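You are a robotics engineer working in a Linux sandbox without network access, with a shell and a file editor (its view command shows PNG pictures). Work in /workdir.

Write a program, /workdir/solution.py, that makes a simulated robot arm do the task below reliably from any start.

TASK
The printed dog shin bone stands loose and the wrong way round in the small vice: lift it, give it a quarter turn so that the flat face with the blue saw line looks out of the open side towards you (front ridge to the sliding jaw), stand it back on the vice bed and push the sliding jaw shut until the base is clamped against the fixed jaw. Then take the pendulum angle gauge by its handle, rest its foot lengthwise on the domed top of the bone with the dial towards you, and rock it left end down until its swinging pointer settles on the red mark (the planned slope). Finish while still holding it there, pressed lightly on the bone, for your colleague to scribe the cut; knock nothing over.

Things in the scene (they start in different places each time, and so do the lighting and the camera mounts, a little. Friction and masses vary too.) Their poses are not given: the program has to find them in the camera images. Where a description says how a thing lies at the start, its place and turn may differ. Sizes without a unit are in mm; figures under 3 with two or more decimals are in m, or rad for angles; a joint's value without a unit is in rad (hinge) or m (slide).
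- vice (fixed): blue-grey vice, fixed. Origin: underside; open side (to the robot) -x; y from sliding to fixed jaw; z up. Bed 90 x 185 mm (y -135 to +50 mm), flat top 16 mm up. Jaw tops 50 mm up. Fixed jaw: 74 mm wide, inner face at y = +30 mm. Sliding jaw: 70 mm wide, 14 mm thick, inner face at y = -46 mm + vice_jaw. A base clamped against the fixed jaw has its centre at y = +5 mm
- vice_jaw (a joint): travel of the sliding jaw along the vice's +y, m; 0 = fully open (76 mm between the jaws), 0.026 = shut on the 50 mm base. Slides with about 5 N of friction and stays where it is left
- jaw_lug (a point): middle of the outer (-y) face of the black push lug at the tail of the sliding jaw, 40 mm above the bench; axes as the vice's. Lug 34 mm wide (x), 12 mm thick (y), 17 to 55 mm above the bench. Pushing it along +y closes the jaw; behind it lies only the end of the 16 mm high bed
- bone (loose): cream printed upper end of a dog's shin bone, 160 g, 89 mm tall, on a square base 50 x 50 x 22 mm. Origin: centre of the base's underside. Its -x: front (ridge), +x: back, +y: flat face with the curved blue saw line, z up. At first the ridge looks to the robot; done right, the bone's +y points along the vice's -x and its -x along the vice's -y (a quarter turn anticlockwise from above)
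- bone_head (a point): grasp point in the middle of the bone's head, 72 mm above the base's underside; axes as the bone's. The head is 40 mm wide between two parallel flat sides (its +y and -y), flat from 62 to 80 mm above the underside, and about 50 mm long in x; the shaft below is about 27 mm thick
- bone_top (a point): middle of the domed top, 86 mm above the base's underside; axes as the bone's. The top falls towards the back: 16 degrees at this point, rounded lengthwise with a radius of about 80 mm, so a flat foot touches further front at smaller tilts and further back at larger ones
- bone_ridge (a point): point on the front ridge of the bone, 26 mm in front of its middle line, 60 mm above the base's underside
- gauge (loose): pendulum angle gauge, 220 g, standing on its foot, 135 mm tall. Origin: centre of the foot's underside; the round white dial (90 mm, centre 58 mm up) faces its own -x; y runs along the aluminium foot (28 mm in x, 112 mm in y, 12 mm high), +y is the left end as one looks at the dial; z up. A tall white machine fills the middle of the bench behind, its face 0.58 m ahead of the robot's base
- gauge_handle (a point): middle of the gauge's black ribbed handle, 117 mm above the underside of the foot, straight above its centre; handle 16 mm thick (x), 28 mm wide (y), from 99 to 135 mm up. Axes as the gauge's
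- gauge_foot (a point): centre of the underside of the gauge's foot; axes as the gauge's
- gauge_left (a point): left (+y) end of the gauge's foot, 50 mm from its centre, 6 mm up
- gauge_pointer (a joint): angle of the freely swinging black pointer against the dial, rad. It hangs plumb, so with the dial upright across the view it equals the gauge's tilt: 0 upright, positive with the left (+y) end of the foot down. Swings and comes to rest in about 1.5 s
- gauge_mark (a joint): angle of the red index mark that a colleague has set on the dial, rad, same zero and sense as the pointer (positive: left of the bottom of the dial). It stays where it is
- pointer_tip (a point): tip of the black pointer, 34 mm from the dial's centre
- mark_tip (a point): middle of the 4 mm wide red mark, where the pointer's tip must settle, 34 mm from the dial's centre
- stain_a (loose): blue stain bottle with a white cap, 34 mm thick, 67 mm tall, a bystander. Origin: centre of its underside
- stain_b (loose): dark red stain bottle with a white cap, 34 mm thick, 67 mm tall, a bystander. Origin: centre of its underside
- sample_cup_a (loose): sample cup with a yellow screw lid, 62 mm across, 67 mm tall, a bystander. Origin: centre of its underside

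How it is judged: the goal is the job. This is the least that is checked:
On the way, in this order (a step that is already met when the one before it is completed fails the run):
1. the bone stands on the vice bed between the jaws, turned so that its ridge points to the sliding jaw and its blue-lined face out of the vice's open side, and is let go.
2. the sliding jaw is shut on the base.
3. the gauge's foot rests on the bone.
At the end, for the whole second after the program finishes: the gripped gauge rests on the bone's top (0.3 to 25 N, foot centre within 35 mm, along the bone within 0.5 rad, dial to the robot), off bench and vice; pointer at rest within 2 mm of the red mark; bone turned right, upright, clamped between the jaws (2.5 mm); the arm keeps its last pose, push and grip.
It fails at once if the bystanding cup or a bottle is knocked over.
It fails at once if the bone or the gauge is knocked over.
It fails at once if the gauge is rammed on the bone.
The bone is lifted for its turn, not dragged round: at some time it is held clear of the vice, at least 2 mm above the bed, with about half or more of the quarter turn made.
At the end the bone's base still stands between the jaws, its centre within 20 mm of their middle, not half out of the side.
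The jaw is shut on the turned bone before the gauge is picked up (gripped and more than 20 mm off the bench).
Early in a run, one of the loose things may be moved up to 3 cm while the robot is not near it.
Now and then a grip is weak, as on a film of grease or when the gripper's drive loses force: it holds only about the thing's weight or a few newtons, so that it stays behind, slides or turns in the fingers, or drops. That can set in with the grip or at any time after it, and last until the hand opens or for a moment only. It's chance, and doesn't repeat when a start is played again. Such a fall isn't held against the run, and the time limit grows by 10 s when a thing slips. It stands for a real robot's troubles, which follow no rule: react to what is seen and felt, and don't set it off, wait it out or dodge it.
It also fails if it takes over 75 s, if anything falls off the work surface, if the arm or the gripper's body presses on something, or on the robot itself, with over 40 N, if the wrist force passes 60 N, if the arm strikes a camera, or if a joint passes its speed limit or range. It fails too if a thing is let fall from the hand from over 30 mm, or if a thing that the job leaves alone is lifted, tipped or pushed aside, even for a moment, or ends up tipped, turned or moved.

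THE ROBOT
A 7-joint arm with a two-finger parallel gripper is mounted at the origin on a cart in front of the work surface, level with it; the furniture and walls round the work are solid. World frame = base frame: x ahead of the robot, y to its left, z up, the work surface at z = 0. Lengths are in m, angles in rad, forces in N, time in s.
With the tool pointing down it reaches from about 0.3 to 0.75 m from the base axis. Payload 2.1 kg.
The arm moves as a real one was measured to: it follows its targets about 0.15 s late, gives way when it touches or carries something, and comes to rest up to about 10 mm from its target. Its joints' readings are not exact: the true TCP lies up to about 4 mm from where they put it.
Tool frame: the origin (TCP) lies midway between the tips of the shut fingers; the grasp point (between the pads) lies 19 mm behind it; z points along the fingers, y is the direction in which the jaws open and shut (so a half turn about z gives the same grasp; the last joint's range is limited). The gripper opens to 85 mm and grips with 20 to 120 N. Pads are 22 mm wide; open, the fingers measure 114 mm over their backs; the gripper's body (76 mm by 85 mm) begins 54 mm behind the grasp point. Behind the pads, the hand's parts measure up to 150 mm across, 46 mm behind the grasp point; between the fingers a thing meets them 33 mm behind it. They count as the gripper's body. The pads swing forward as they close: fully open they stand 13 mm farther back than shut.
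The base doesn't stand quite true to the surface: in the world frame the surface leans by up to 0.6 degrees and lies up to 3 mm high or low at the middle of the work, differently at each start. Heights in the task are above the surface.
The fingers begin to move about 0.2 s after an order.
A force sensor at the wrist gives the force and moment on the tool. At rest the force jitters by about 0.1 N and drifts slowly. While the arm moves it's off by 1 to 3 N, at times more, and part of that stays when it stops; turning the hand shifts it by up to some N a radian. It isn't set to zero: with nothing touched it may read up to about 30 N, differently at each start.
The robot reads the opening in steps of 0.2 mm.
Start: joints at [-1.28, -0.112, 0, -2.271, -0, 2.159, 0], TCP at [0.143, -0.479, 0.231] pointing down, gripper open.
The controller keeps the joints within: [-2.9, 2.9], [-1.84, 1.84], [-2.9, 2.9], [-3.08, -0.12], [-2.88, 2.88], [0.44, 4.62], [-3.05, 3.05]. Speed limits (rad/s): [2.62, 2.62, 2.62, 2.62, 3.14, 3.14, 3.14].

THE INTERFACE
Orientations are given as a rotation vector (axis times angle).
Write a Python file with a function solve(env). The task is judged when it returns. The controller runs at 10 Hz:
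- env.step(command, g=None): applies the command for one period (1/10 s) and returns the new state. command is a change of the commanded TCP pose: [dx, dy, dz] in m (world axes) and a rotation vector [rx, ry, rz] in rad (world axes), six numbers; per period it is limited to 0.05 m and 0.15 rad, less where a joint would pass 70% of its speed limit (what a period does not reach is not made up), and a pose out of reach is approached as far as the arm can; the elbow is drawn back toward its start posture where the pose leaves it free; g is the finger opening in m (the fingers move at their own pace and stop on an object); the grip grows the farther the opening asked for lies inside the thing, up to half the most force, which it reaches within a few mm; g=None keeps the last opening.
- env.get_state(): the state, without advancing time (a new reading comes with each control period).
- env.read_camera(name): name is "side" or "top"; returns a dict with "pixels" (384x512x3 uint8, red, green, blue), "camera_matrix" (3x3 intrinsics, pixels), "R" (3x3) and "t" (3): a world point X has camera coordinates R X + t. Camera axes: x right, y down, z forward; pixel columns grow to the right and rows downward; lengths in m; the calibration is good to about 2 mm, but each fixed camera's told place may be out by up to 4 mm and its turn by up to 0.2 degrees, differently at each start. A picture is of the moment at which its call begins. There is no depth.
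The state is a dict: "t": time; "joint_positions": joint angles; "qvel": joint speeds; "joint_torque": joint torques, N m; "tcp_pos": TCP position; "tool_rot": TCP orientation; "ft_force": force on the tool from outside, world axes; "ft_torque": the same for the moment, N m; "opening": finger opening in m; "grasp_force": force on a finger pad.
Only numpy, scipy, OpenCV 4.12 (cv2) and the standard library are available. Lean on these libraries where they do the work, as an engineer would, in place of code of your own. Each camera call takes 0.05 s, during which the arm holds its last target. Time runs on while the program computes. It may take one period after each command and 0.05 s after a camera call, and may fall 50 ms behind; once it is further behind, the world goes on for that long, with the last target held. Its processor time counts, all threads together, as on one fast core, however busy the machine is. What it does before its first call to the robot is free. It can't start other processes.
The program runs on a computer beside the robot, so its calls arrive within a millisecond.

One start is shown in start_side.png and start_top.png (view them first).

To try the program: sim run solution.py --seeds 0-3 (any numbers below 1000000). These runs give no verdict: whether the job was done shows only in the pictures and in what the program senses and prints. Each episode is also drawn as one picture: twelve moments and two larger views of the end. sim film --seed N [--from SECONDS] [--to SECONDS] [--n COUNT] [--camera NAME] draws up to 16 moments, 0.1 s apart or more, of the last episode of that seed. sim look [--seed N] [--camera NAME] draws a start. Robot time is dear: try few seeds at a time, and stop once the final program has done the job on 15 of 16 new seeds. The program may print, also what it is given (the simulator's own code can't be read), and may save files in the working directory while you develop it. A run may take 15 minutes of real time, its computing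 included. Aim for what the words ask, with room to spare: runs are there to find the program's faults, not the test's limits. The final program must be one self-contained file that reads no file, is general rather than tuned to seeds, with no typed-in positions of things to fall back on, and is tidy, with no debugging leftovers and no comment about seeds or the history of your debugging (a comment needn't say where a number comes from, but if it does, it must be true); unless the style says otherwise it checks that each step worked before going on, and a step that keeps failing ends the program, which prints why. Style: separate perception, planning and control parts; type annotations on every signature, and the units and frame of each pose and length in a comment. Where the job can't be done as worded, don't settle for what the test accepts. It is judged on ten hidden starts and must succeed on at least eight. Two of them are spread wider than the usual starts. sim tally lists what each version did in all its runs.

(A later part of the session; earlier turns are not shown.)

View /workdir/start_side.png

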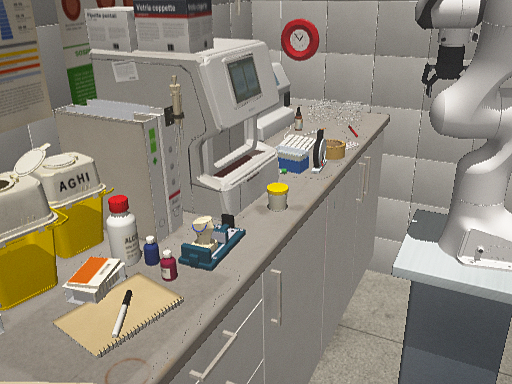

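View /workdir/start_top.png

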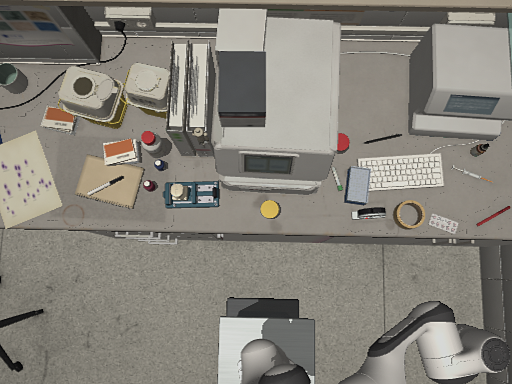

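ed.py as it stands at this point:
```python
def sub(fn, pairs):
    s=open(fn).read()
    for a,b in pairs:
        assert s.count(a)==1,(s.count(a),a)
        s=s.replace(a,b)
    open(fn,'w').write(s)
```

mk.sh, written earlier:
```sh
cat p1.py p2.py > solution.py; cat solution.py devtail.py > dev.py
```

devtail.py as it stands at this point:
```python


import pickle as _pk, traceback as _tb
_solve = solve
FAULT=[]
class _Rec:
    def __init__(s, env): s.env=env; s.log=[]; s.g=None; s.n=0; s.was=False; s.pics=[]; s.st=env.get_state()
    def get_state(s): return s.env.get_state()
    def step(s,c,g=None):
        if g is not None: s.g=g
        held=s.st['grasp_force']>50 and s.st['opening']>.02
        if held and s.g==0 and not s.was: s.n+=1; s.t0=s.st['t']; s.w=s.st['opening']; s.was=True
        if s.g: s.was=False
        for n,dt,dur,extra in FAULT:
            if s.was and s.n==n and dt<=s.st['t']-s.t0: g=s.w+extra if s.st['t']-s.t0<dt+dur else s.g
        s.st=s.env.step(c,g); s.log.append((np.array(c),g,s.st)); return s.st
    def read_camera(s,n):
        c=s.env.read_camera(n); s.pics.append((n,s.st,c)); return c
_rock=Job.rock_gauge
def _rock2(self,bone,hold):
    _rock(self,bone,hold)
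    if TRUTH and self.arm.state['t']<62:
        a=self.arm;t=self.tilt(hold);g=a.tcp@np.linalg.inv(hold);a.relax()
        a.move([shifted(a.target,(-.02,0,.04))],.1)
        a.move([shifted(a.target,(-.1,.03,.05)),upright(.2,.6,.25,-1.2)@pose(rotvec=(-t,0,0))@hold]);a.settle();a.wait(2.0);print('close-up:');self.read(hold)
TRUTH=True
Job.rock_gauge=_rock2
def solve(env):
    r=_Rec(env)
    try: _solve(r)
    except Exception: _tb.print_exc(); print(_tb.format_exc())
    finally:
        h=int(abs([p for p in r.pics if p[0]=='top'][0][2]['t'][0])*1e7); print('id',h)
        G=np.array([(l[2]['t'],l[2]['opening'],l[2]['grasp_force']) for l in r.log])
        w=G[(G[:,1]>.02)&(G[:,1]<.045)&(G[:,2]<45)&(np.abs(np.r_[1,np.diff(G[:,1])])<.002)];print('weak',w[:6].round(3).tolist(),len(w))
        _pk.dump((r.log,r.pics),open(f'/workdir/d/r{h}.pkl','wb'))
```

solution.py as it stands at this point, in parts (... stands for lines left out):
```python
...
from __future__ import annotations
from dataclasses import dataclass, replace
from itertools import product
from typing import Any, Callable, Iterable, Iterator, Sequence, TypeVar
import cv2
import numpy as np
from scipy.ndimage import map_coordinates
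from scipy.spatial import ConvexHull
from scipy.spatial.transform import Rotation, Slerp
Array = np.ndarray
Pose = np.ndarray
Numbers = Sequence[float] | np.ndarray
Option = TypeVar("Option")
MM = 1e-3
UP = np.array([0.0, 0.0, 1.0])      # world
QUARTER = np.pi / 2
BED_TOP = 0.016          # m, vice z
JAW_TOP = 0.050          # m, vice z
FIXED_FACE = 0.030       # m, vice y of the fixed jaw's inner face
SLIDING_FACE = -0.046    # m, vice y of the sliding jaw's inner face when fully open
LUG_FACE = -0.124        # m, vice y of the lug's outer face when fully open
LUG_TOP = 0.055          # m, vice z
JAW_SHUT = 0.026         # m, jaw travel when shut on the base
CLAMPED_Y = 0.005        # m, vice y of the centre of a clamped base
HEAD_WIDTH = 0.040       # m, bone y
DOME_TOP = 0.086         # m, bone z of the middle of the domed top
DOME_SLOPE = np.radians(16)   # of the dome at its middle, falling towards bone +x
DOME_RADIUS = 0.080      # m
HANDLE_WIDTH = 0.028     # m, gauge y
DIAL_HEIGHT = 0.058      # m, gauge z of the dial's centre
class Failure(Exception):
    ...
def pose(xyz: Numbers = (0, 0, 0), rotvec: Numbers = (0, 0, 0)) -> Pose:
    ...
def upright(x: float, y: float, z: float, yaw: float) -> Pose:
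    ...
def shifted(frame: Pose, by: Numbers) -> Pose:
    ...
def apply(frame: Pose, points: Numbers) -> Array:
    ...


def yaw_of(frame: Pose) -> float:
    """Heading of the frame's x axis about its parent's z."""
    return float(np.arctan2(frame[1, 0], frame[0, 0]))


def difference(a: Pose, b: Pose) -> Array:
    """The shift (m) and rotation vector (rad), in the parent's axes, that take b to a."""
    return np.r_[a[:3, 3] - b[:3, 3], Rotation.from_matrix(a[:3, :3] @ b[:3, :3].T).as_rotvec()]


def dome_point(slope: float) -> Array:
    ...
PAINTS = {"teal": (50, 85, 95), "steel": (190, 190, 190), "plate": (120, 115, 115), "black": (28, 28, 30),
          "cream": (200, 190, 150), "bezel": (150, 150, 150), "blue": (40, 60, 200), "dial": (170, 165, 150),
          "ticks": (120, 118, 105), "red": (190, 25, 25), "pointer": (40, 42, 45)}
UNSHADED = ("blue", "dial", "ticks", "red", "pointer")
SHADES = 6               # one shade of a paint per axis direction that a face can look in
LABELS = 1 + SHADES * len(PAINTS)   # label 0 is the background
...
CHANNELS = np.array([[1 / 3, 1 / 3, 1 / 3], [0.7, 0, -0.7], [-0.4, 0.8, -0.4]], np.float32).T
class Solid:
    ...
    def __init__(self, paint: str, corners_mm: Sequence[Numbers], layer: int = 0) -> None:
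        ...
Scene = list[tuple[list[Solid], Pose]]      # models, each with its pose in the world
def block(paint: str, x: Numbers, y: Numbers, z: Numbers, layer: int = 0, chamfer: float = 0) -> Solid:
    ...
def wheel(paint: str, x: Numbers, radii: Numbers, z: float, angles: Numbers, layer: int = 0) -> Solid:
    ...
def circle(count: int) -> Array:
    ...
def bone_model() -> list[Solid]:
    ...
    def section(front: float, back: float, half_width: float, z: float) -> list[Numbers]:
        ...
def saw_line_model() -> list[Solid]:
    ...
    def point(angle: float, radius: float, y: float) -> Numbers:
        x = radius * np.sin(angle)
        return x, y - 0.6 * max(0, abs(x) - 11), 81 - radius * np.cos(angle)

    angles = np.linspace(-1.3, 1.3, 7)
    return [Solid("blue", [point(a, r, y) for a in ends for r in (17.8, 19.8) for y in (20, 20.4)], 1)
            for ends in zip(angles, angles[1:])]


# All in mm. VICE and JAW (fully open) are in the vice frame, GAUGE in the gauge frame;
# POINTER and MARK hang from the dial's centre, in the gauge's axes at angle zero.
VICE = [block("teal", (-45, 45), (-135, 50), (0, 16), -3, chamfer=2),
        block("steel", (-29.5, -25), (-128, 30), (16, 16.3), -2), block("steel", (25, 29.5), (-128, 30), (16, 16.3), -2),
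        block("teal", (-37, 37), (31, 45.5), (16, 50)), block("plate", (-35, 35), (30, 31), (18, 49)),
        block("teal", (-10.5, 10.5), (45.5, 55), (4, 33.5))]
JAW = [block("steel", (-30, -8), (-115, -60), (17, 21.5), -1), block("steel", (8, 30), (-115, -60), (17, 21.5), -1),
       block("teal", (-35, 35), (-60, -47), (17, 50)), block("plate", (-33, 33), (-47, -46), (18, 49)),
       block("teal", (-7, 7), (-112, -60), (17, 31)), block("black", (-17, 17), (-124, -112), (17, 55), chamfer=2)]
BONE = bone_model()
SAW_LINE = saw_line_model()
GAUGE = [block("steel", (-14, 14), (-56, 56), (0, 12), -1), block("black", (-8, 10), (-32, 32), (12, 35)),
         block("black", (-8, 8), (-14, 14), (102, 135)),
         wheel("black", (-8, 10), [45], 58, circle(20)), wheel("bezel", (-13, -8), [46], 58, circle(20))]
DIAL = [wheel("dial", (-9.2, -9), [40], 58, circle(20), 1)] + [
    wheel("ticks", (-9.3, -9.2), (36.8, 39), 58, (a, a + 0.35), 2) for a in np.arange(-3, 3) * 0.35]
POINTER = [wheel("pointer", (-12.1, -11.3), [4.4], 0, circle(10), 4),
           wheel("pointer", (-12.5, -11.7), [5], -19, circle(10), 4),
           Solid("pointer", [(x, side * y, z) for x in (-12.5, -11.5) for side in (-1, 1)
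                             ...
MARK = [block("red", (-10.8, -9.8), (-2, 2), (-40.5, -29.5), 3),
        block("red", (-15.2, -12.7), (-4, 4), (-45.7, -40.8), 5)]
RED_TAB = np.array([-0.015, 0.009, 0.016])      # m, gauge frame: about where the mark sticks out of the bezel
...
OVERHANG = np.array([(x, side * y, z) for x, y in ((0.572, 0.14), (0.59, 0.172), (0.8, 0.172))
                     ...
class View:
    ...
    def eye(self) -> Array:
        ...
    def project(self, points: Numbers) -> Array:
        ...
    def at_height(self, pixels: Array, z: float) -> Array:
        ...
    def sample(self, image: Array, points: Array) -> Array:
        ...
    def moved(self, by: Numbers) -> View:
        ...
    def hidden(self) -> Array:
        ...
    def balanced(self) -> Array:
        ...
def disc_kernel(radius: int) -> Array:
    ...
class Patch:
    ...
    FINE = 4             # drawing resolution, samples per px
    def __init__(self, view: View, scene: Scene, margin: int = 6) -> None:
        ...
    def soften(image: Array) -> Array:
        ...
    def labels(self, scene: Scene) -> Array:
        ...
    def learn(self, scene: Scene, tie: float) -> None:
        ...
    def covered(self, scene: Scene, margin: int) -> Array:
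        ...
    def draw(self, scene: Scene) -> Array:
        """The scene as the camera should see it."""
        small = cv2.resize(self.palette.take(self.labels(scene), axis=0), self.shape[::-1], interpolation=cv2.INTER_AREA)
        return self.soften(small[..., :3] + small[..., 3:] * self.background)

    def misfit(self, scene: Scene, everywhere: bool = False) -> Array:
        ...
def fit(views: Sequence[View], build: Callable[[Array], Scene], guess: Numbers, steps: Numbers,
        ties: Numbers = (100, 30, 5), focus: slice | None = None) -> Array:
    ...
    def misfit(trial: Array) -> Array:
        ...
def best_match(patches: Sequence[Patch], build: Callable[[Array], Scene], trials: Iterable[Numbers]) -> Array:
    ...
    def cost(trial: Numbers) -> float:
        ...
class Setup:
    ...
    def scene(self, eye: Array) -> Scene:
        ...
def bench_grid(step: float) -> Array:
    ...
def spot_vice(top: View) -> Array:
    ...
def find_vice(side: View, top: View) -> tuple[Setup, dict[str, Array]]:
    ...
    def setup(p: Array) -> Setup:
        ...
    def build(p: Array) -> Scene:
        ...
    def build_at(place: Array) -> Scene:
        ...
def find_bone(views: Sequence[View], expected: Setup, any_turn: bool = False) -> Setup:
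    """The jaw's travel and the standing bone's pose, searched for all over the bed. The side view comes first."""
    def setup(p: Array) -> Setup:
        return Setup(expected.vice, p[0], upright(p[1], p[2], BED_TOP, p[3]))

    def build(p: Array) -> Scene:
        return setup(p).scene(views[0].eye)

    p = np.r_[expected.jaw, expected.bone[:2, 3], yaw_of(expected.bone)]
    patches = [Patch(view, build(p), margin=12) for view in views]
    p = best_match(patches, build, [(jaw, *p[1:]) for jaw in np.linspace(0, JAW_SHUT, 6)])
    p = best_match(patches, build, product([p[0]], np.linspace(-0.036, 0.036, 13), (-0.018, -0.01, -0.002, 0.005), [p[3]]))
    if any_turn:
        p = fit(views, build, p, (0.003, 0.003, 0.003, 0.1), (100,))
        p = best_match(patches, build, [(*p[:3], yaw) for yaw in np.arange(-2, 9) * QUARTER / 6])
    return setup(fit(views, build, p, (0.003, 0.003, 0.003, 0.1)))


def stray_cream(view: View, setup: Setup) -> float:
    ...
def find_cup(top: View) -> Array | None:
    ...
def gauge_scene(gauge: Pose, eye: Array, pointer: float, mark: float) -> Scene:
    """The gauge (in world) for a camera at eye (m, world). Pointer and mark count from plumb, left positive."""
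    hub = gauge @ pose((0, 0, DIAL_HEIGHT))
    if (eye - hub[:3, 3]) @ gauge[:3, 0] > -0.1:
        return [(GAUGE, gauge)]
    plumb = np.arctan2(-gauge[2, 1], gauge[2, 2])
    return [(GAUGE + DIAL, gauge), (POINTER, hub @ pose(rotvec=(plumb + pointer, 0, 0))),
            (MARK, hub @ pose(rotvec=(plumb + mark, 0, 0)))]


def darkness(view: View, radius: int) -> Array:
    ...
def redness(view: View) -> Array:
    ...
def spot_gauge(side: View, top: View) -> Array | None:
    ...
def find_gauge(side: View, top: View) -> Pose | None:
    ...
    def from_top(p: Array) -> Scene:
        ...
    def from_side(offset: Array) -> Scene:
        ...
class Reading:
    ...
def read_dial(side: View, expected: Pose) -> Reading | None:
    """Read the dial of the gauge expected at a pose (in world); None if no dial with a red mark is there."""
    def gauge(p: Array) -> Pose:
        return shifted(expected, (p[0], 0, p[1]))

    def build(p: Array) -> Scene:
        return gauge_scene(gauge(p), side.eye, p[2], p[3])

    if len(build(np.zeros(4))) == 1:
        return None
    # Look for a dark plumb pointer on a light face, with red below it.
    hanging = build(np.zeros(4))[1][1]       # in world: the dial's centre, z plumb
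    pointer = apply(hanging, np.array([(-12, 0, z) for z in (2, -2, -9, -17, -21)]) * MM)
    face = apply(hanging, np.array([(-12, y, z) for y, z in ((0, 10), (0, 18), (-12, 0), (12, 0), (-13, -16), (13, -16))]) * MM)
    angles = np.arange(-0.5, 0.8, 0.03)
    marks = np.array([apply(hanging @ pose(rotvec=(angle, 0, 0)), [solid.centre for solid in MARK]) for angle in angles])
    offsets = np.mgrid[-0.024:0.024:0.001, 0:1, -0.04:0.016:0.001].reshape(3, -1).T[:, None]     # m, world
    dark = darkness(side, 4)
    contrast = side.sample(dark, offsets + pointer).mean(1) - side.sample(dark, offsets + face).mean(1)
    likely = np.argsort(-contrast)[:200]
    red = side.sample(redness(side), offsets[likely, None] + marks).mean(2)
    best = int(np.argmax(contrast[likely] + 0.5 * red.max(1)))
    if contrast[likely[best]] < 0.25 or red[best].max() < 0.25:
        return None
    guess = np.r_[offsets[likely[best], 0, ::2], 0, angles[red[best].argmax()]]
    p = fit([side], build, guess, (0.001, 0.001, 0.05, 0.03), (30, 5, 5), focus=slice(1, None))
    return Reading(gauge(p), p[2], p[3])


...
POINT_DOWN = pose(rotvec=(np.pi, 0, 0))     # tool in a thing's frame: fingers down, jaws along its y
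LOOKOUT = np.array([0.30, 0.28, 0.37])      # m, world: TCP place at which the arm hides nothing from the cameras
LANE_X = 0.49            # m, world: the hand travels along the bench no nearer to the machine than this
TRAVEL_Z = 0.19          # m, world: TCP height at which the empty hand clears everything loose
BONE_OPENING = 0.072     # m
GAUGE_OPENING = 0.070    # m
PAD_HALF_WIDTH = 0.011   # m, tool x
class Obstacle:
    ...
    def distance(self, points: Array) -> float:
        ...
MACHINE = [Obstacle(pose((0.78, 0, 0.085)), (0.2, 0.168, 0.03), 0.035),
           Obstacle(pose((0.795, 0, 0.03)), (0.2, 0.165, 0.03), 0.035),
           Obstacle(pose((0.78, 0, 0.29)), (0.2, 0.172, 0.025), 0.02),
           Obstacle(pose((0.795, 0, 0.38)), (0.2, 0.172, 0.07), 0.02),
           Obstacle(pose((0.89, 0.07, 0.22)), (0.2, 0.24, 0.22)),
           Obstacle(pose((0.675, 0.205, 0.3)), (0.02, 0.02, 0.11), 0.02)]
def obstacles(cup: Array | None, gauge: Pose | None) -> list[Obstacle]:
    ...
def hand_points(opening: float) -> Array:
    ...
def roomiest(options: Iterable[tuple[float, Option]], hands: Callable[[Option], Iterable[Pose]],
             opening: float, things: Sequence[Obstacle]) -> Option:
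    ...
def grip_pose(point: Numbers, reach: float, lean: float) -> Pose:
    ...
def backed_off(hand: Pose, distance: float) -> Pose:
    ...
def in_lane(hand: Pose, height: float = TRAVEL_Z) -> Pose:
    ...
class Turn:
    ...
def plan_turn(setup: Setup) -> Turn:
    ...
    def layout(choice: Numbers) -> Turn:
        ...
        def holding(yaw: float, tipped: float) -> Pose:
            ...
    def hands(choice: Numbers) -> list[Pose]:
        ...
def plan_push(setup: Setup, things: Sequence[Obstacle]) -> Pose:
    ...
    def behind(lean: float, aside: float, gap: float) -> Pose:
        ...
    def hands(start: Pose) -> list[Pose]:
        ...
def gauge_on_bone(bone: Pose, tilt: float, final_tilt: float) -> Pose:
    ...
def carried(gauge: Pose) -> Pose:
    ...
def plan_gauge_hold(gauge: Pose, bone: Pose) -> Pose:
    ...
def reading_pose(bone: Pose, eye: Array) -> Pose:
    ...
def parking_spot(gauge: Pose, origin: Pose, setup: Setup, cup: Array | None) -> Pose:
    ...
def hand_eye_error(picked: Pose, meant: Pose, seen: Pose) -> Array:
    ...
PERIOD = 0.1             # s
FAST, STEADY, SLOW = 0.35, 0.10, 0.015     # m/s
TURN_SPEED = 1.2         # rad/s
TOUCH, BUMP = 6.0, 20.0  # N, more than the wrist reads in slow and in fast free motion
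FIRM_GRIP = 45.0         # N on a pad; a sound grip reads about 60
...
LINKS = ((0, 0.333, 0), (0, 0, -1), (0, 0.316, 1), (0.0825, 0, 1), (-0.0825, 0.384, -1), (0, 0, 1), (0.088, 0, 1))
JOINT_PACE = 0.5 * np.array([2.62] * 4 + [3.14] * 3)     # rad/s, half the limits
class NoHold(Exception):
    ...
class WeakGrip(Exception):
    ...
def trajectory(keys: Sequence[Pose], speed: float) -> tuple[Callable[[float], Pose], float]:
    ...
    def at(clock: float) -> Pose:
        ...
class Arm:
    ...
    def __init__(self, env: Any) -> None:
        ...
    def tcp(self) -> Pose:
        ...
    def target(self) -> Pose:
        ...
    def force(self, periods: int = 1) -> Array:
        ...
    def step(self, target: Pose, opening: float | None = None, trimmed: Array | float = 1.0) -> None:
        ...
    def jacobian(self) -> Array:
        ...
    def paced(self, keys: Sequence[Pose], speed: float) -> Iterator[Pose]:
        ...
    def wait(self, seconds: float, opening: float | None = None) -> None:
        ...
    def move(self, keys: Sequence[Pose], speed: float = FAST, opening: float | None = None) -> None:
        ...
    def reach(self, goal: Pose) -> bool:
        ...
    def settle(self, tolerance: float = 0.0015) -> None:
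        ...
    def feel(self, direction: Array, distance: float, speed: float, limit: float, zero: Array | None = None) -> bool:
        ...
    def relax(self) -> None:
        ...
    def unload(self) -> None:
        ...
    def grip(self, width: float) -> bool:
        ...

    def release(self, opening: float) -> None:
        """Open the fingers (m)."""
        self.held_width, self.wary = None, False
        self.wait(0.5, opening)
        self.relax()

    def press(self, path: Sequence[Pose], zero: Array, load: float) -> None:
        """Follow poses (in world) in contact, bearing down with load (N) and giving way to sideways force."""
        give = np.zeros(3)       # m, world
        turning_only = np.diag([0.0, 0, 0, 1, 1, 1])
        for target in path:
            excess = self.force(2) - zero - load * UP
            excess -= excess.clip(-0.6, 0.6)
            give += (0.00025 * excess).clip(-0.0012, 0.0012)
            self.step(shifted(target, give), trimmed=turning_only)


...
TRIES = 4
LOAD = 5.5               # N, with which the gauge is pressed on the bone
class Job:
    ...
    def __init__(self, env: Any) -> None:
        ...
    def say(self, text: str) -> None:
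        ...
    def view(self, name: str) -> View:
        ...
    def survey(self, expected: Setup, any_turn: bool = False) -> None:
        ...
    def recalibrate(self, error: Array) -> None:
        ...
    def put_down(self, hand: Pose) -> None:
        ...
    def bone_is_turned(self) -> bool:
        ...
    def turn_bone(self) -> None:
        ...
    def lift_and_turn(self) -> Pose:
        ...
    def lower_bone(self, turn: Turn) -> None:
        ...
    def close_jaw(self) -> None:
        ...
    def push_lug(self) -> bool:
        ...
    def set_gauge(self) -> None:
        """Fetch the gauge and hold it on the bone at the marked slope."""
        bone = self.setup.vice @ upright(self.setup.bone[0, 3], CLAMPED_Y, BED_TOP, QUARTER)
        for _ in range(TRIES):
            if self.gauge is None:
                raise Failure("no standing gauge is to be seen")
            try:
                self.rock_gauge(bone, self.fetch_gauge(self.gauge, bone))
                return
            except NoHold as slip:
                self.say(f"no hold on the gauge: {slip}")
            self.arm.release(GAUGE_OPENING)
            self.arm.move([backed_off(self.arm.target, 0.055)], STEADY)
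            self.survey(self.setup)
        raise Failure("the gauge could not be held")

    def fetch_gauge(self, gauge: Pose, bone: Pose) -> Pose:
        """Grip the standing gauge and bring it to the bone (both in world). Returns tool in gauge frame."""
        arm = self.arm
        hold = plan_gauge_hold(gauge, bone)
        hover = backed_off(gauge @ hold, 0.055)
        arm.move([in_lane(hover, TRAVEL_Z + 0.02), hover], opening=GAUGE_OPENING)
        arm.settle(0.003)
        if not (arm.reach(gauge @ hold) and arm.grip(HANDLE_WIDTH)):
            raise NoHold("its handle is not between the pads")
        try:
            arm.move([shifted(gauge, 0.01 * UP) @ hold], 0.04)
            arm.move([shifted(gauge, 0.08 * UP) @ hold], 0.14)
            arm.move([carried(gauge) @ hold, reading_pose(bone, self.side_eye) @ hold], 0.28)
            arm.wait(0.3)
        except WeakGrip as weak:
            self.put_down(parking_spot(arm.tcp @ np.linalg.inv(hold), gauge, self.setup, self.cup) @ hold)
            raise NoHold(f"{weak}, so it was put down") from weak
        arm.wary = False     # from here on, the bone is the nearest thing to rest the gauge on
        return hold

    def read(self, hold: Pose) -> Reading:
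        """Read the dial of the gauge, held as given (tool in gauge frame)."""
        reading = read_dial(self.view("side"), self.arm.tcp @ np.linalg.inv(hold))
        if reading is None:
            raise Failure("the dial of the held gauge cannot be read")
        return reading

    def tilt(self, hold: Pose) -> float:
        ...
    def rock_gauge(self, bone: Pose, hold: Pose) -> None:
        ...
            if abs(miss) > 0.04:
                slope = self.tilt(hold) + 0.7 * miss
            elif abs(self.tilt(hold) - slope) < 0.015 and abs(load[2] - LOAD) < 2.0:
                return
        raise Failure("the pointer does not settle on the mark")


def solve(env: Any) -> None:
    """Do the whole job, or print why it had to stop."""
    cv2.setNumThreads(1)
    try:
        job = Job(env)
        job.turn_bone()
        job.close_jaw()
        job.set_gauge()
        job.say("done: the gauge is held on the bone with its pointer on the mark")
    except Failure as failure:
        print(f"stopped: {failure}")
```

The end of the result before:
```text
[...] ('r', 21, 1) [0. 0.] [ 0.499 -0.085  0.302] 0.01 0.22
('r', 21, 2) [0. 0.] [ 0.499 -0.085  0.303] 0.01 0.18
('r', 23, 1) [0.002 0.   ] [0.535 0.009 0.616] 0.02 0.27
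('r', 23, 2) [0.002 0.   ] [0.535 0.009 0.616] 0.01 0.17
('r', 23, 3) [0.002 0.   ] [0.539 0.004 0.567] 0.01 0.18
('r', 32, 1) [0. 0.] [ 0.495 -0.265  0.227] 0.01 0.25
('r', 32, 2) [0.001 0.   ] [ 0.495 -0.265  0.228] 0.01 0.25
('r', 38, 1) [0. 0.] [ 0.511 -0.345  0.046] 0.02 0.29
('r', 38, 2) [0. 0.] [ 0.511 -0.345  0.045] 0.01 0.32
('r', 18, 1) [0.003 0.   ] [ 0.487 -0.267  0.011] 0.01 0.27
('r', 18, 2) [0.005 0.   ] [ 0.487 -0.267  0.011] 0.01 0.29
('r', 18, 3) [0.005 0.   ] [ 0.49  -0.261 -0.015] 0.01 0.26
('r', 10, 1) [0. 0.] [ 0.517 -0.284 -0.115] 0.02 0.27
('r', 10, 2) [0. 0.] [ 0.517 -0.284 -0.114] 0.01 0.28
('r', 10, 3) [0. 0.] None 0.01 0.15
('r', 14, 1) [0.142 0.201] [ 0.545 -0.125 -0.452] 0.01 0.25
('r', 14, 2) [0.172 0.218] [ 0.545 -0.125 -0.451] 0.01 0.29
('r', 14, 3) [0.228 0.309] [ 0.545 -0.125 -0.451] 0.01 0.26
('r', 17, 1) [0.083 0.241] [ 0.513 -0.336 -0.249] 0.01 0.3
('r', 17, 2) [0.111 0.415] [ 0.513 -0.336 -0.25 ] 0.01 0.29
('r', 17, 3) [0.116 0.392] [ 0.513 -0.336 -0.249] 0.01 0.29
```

```bash
cd /workdir && python3 - <<'E'
s=open('p2.py').read()
a=s.index('    def read(self, hold: Pose)');b=s.index('def solve(env')
s=s[:a]+'''    def held_gauge(self, hold: Pose) -> Pose:
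        """The gauge (in world) going by the arm's joints; hold is the tool in the gauge frame, here and below."""
        return self.arm.tcp @ np.linalg.inv(hold)

    def read(self, hold: Pose) -> Reading:
        """Read the dial of the held gauge."""
        for _ in range(TRIES):
            self.arm.wait(PERIOD)
            reading = read_dial(self.view("side"), self.held_gauge(hold))
            if reading is not None:
                return reading
        raise Failure("the dial of the held gauge cannot be read")

    def rest_gauge(self, bone: Pose, hold: Pose) -> None:
        """Read the marked slope, rest the gauge on the bone (in world) a little short of it, and rock it there."""
        readings = [self.read(hold) for _ in range(2)]
        gauge = self.held_gauge(hold)
        slope = tilt_of(gauge) + float(np.mean([reading.mark for reading in readings]))
        sag = max(0.0, gauge[2, 3] - readings[-1].gauge[2, 3])     # m, by which it hangs low in the fingers
        self.say(f"the mark asks for a slope of {slope:.3f} rad")
        tilt = max(slope - 0.1, 0.04)
        unloaded = self.touch_down(gauge_on_bone(bone, tilt, slope) @ hold, hold, sag)
        self.rock(bone, hold, tilt, slope, unloaded)

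    def touch_down(self, hand: Pose, hold: Pose, sag: float) -> Array:
        """Lower the gauge, which hangs low by sag (m), onto the bone, expected to be met at a tool pose (in world).

        Returns the wrist force (N, world axes) from just before the touch.
        """
        arm = self.arm
        arm.move([shifted(hand, (0.022 + sag) * UP)], STEADY)
        offset = self.read(hold).gauge[:3, 3] - self.held_gauge(hold)[:3, 3]     # m, world
        arm.move([shifted(hand, 0.011 * UP - offset * (0.8, 0, 1))], 0.04)
        arm.settle()
        unloaded = arm.force(3)
        if not arm.feel(-UP, 0.03, SLOW, 2.5, unloaded):
            raise Failure("the gauge's foot does not meet the bone")
        return unloaded

    def rock(self, bone: Pose, hold: Pose, tilt: float, slope: float, unloaded: Array) -> None:
        """Roll the foot on the bone (in world) from tilt to slope, and on until the pointer is on the mark.

        unloaded is the wrist force (N, world axes) without contact.
        """
        arm = self.arm
        for _ in range(TRIES):
            offset = arm.target[:3, 3] - (gauge_on_bone(bone, tilt, slope) @ hold)[:3, 3]     # m, world
            tilts = np.r_[np.linspace(tilt, slope, 3 + int(abs(slope - tilt) / 0.01)), [slope] * 12]
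            arm.press([shifted(gauge_on_bone(bone, t, slope) @ hold, offset) for t in tilts], unloaded, LOAD)
            arm.wait(0.9)
            reading = self.read(hold)
            load, reached = (arm.force(5) - unloaded)[2], tilt_of(self.held_gauge(hold))
            self.say(f"gauge tilted {reached:.3f} rad and pressed with {load:.1f} N; "
                     f"the mark is {reading.mark - reading.pointer:+.3f} rad from the pointer")
            # The dial is now seen at a slant, so a miss counts only if it shows against both plumb and pointer.
            miss = float(np.median([0, reading.mark, reading.mark - reading.pointer]))
            tilt = slope
            if abs(miss) > 0.04:
                slope = reached + 0.7 * miss
            elif abs(reached - slope) < 0.015 and abs(load - LOAD) < 2.0:
                return
        raise Failure("the gauge does not settle on the mark under a light load")


'''+s[b:]
s=s.replace("self.rock_gauge(bone, self.fetch","self.rest_gauge(bone, self.fetch")
s=s.replace("parking_spot(arm.tcp @ np.linalg.inv(hold), gauge,","parking_spot(self.held_gauge(hold), gauge,")
s=s.replace("""    def press(self, path: Sequence[Pose], zero: Array, load: float) -> None:
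        \"\"\"Follow poses (in world) in contact, bearing down with load (N) and giving way to sideways force.\"\"\"""","""    def press(self, path: Sequence[Pose], zero: Array, load: float) -> None:
        \"\"\"Follow poses (in world) in contact, bearing down with load (N) and giving way to sideways force.

        zero is the wrist force (N, world axes) without contact.
        \"\"\"""")
s=s.replace("""        \"\"\"Advance along a unit direction (world) until it is resisted by limit (N). False after distance (m).\"\"\"""","""        \"\"\"Advance along a unit direction (world) at speed (m/s) until resisted by limit (N).

        False if that has not happened within distance (m). zero is the wrist force (N, world axes) without contact.
        \"\"\"""")
open('p2.py','w').write(s)
from ed import sub
sub('p1.py',[('def difference(','''def tilt_of(frame: Pose) -> float:
    """How far the frame (in world) is tilted about its x axis, positive with its +y end down."""
    return float(np.arctan2(-frame[2, 1], frame[2, 2]))


def difference('''),
("    plumb = np.arctan2(-gauge[2, 1], gauge[2, 2])\n","    plumb = tilt_of(gauge)\n"),
("""        block("steel", (-29.5, -25), (-128, 30), (16, 16.3), -2), block("steel", (25, 29.5), (-128, 30), (16, 16.3), -2),
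""","""        block("steel", (-29.5, -25), (-128, 30), (16, 16.3), -2),
        block("steel", (25, 29.5), (-128, 30), (16, 16.3), -2),
"""),
("""        small = cv2.resize(self.palette.take(self.labels(scene), axis=0), self.shape[::-1], interpolation=cv2.INTER_AREA)
""","""        fine = self.palette.take(self.labels(scene), axis=0)
        small = cv2.resize(fine, self.shape[::-1], interpolation=cv2.INTER_AREA)
"""),
("""    p = best_match(patches, build, product([p[0]], np.linspace(-0.036, 0.036, 13), (-0.018, -0.01, -0.002, 0.005), [p[3]]))
""","""    across, along = np.linspace(-0.036, 0.036, 13), (-0.018, -0.01, -0.002, 0.005)     # m, vice x and y
    p = best_match(patches, build, product([p[0]], across, along, [p[3]]))
"""),
("""    face = apply(hanging, np.array([(-12, y, z) for y, z in ((0, 10), (0, 18), (-12, 0), (12, 0), (-13, -16), (13, -16))]) * MM)
""","""    beside = ((0, 10), (0, 18), (-12, 0), (12, 0), (-13, -16), (13, -16))     # mm, y and z from the dial's centre
    face = apply(hanging, np.array([(-12, y, z) for y, z in beside]) * MM)
"""),
])
d=open('devtail.py').read()
d=d.replace("Job.rock_gauge","Job.rest_gauge").replace("t=self.tilt(hold)","t=tilt_of(self.held_gauge(hold))").replace("print('close-up:');self.read(hold)","r=self.read(hold);print('close-up:',round(r.mark,3),round(r.pointer,3))")
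open('devtail.py','w').write(d)
E
sh mk.sh; awk 'length>120{print FILENAME": "FNR": "length": "$0}' solution.py; python3 -m pyflakes solution.py 2>&1 | head; python3 - <<'E'
import ast,re
s=open('/workdir/solution.py').read();t=ast.parse(s)
for n in ast.walk(t):
    if isinstance(n,ast.FunctionDef):
        if n.returns is None or any(a.annotation is None and a.arg!='self' for a in n.args.args):print('unannotated',n.name)
        if len(re.findall(r'\b'+n.name+r'\b',s))<2:print('unused',n.name)
for n in t.body:
    if isinstance(n,ast.Assign):
        for x in ast.walk(n.targets[0]):
            if isinstance(x,ast.Name) and len(re.findall(r'\b'+x.id+r'\b',s))<2:print('unused',x.id)
    if isinstance(n,(ast.Import,ast.ImportFrom)):
        for a in n.names:
            if len(re.findall(r'\b'+(a.asname or a.name)+r'\b',s))<2:print('unused import',a.name)
print(len(s.splitlines()))
E
```

```text
solution.py: 568: 121:     marks = np.array([apply(hanging @ pose(rotvec=(angle, 0, 0)), [solid.centre for solid in MARK]) for angle in angles])
solution.py: 608: 121:         return float(np.min(np.hypot(across.clip(0), over[:, 2].clip(0)) + np.maximum(across, over[:, 2]).clip(None, 0)))
solution.py: 638: 125:     points = [(sx * np.interp(back, fingers[:, 0], fingers[:, 1]), sy * np.interp(back, fingers[:, 0], fingers[:, 2]), -back)
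solution.py: 1063: 121:             self.survey(replace(self.setup, bone=upright(0, -0.005, BED_TOP, QUARTER / 2 if meant is None else QUARTER)),
unused at_height
unused import annotations
unused LUG_TOP
1258
```

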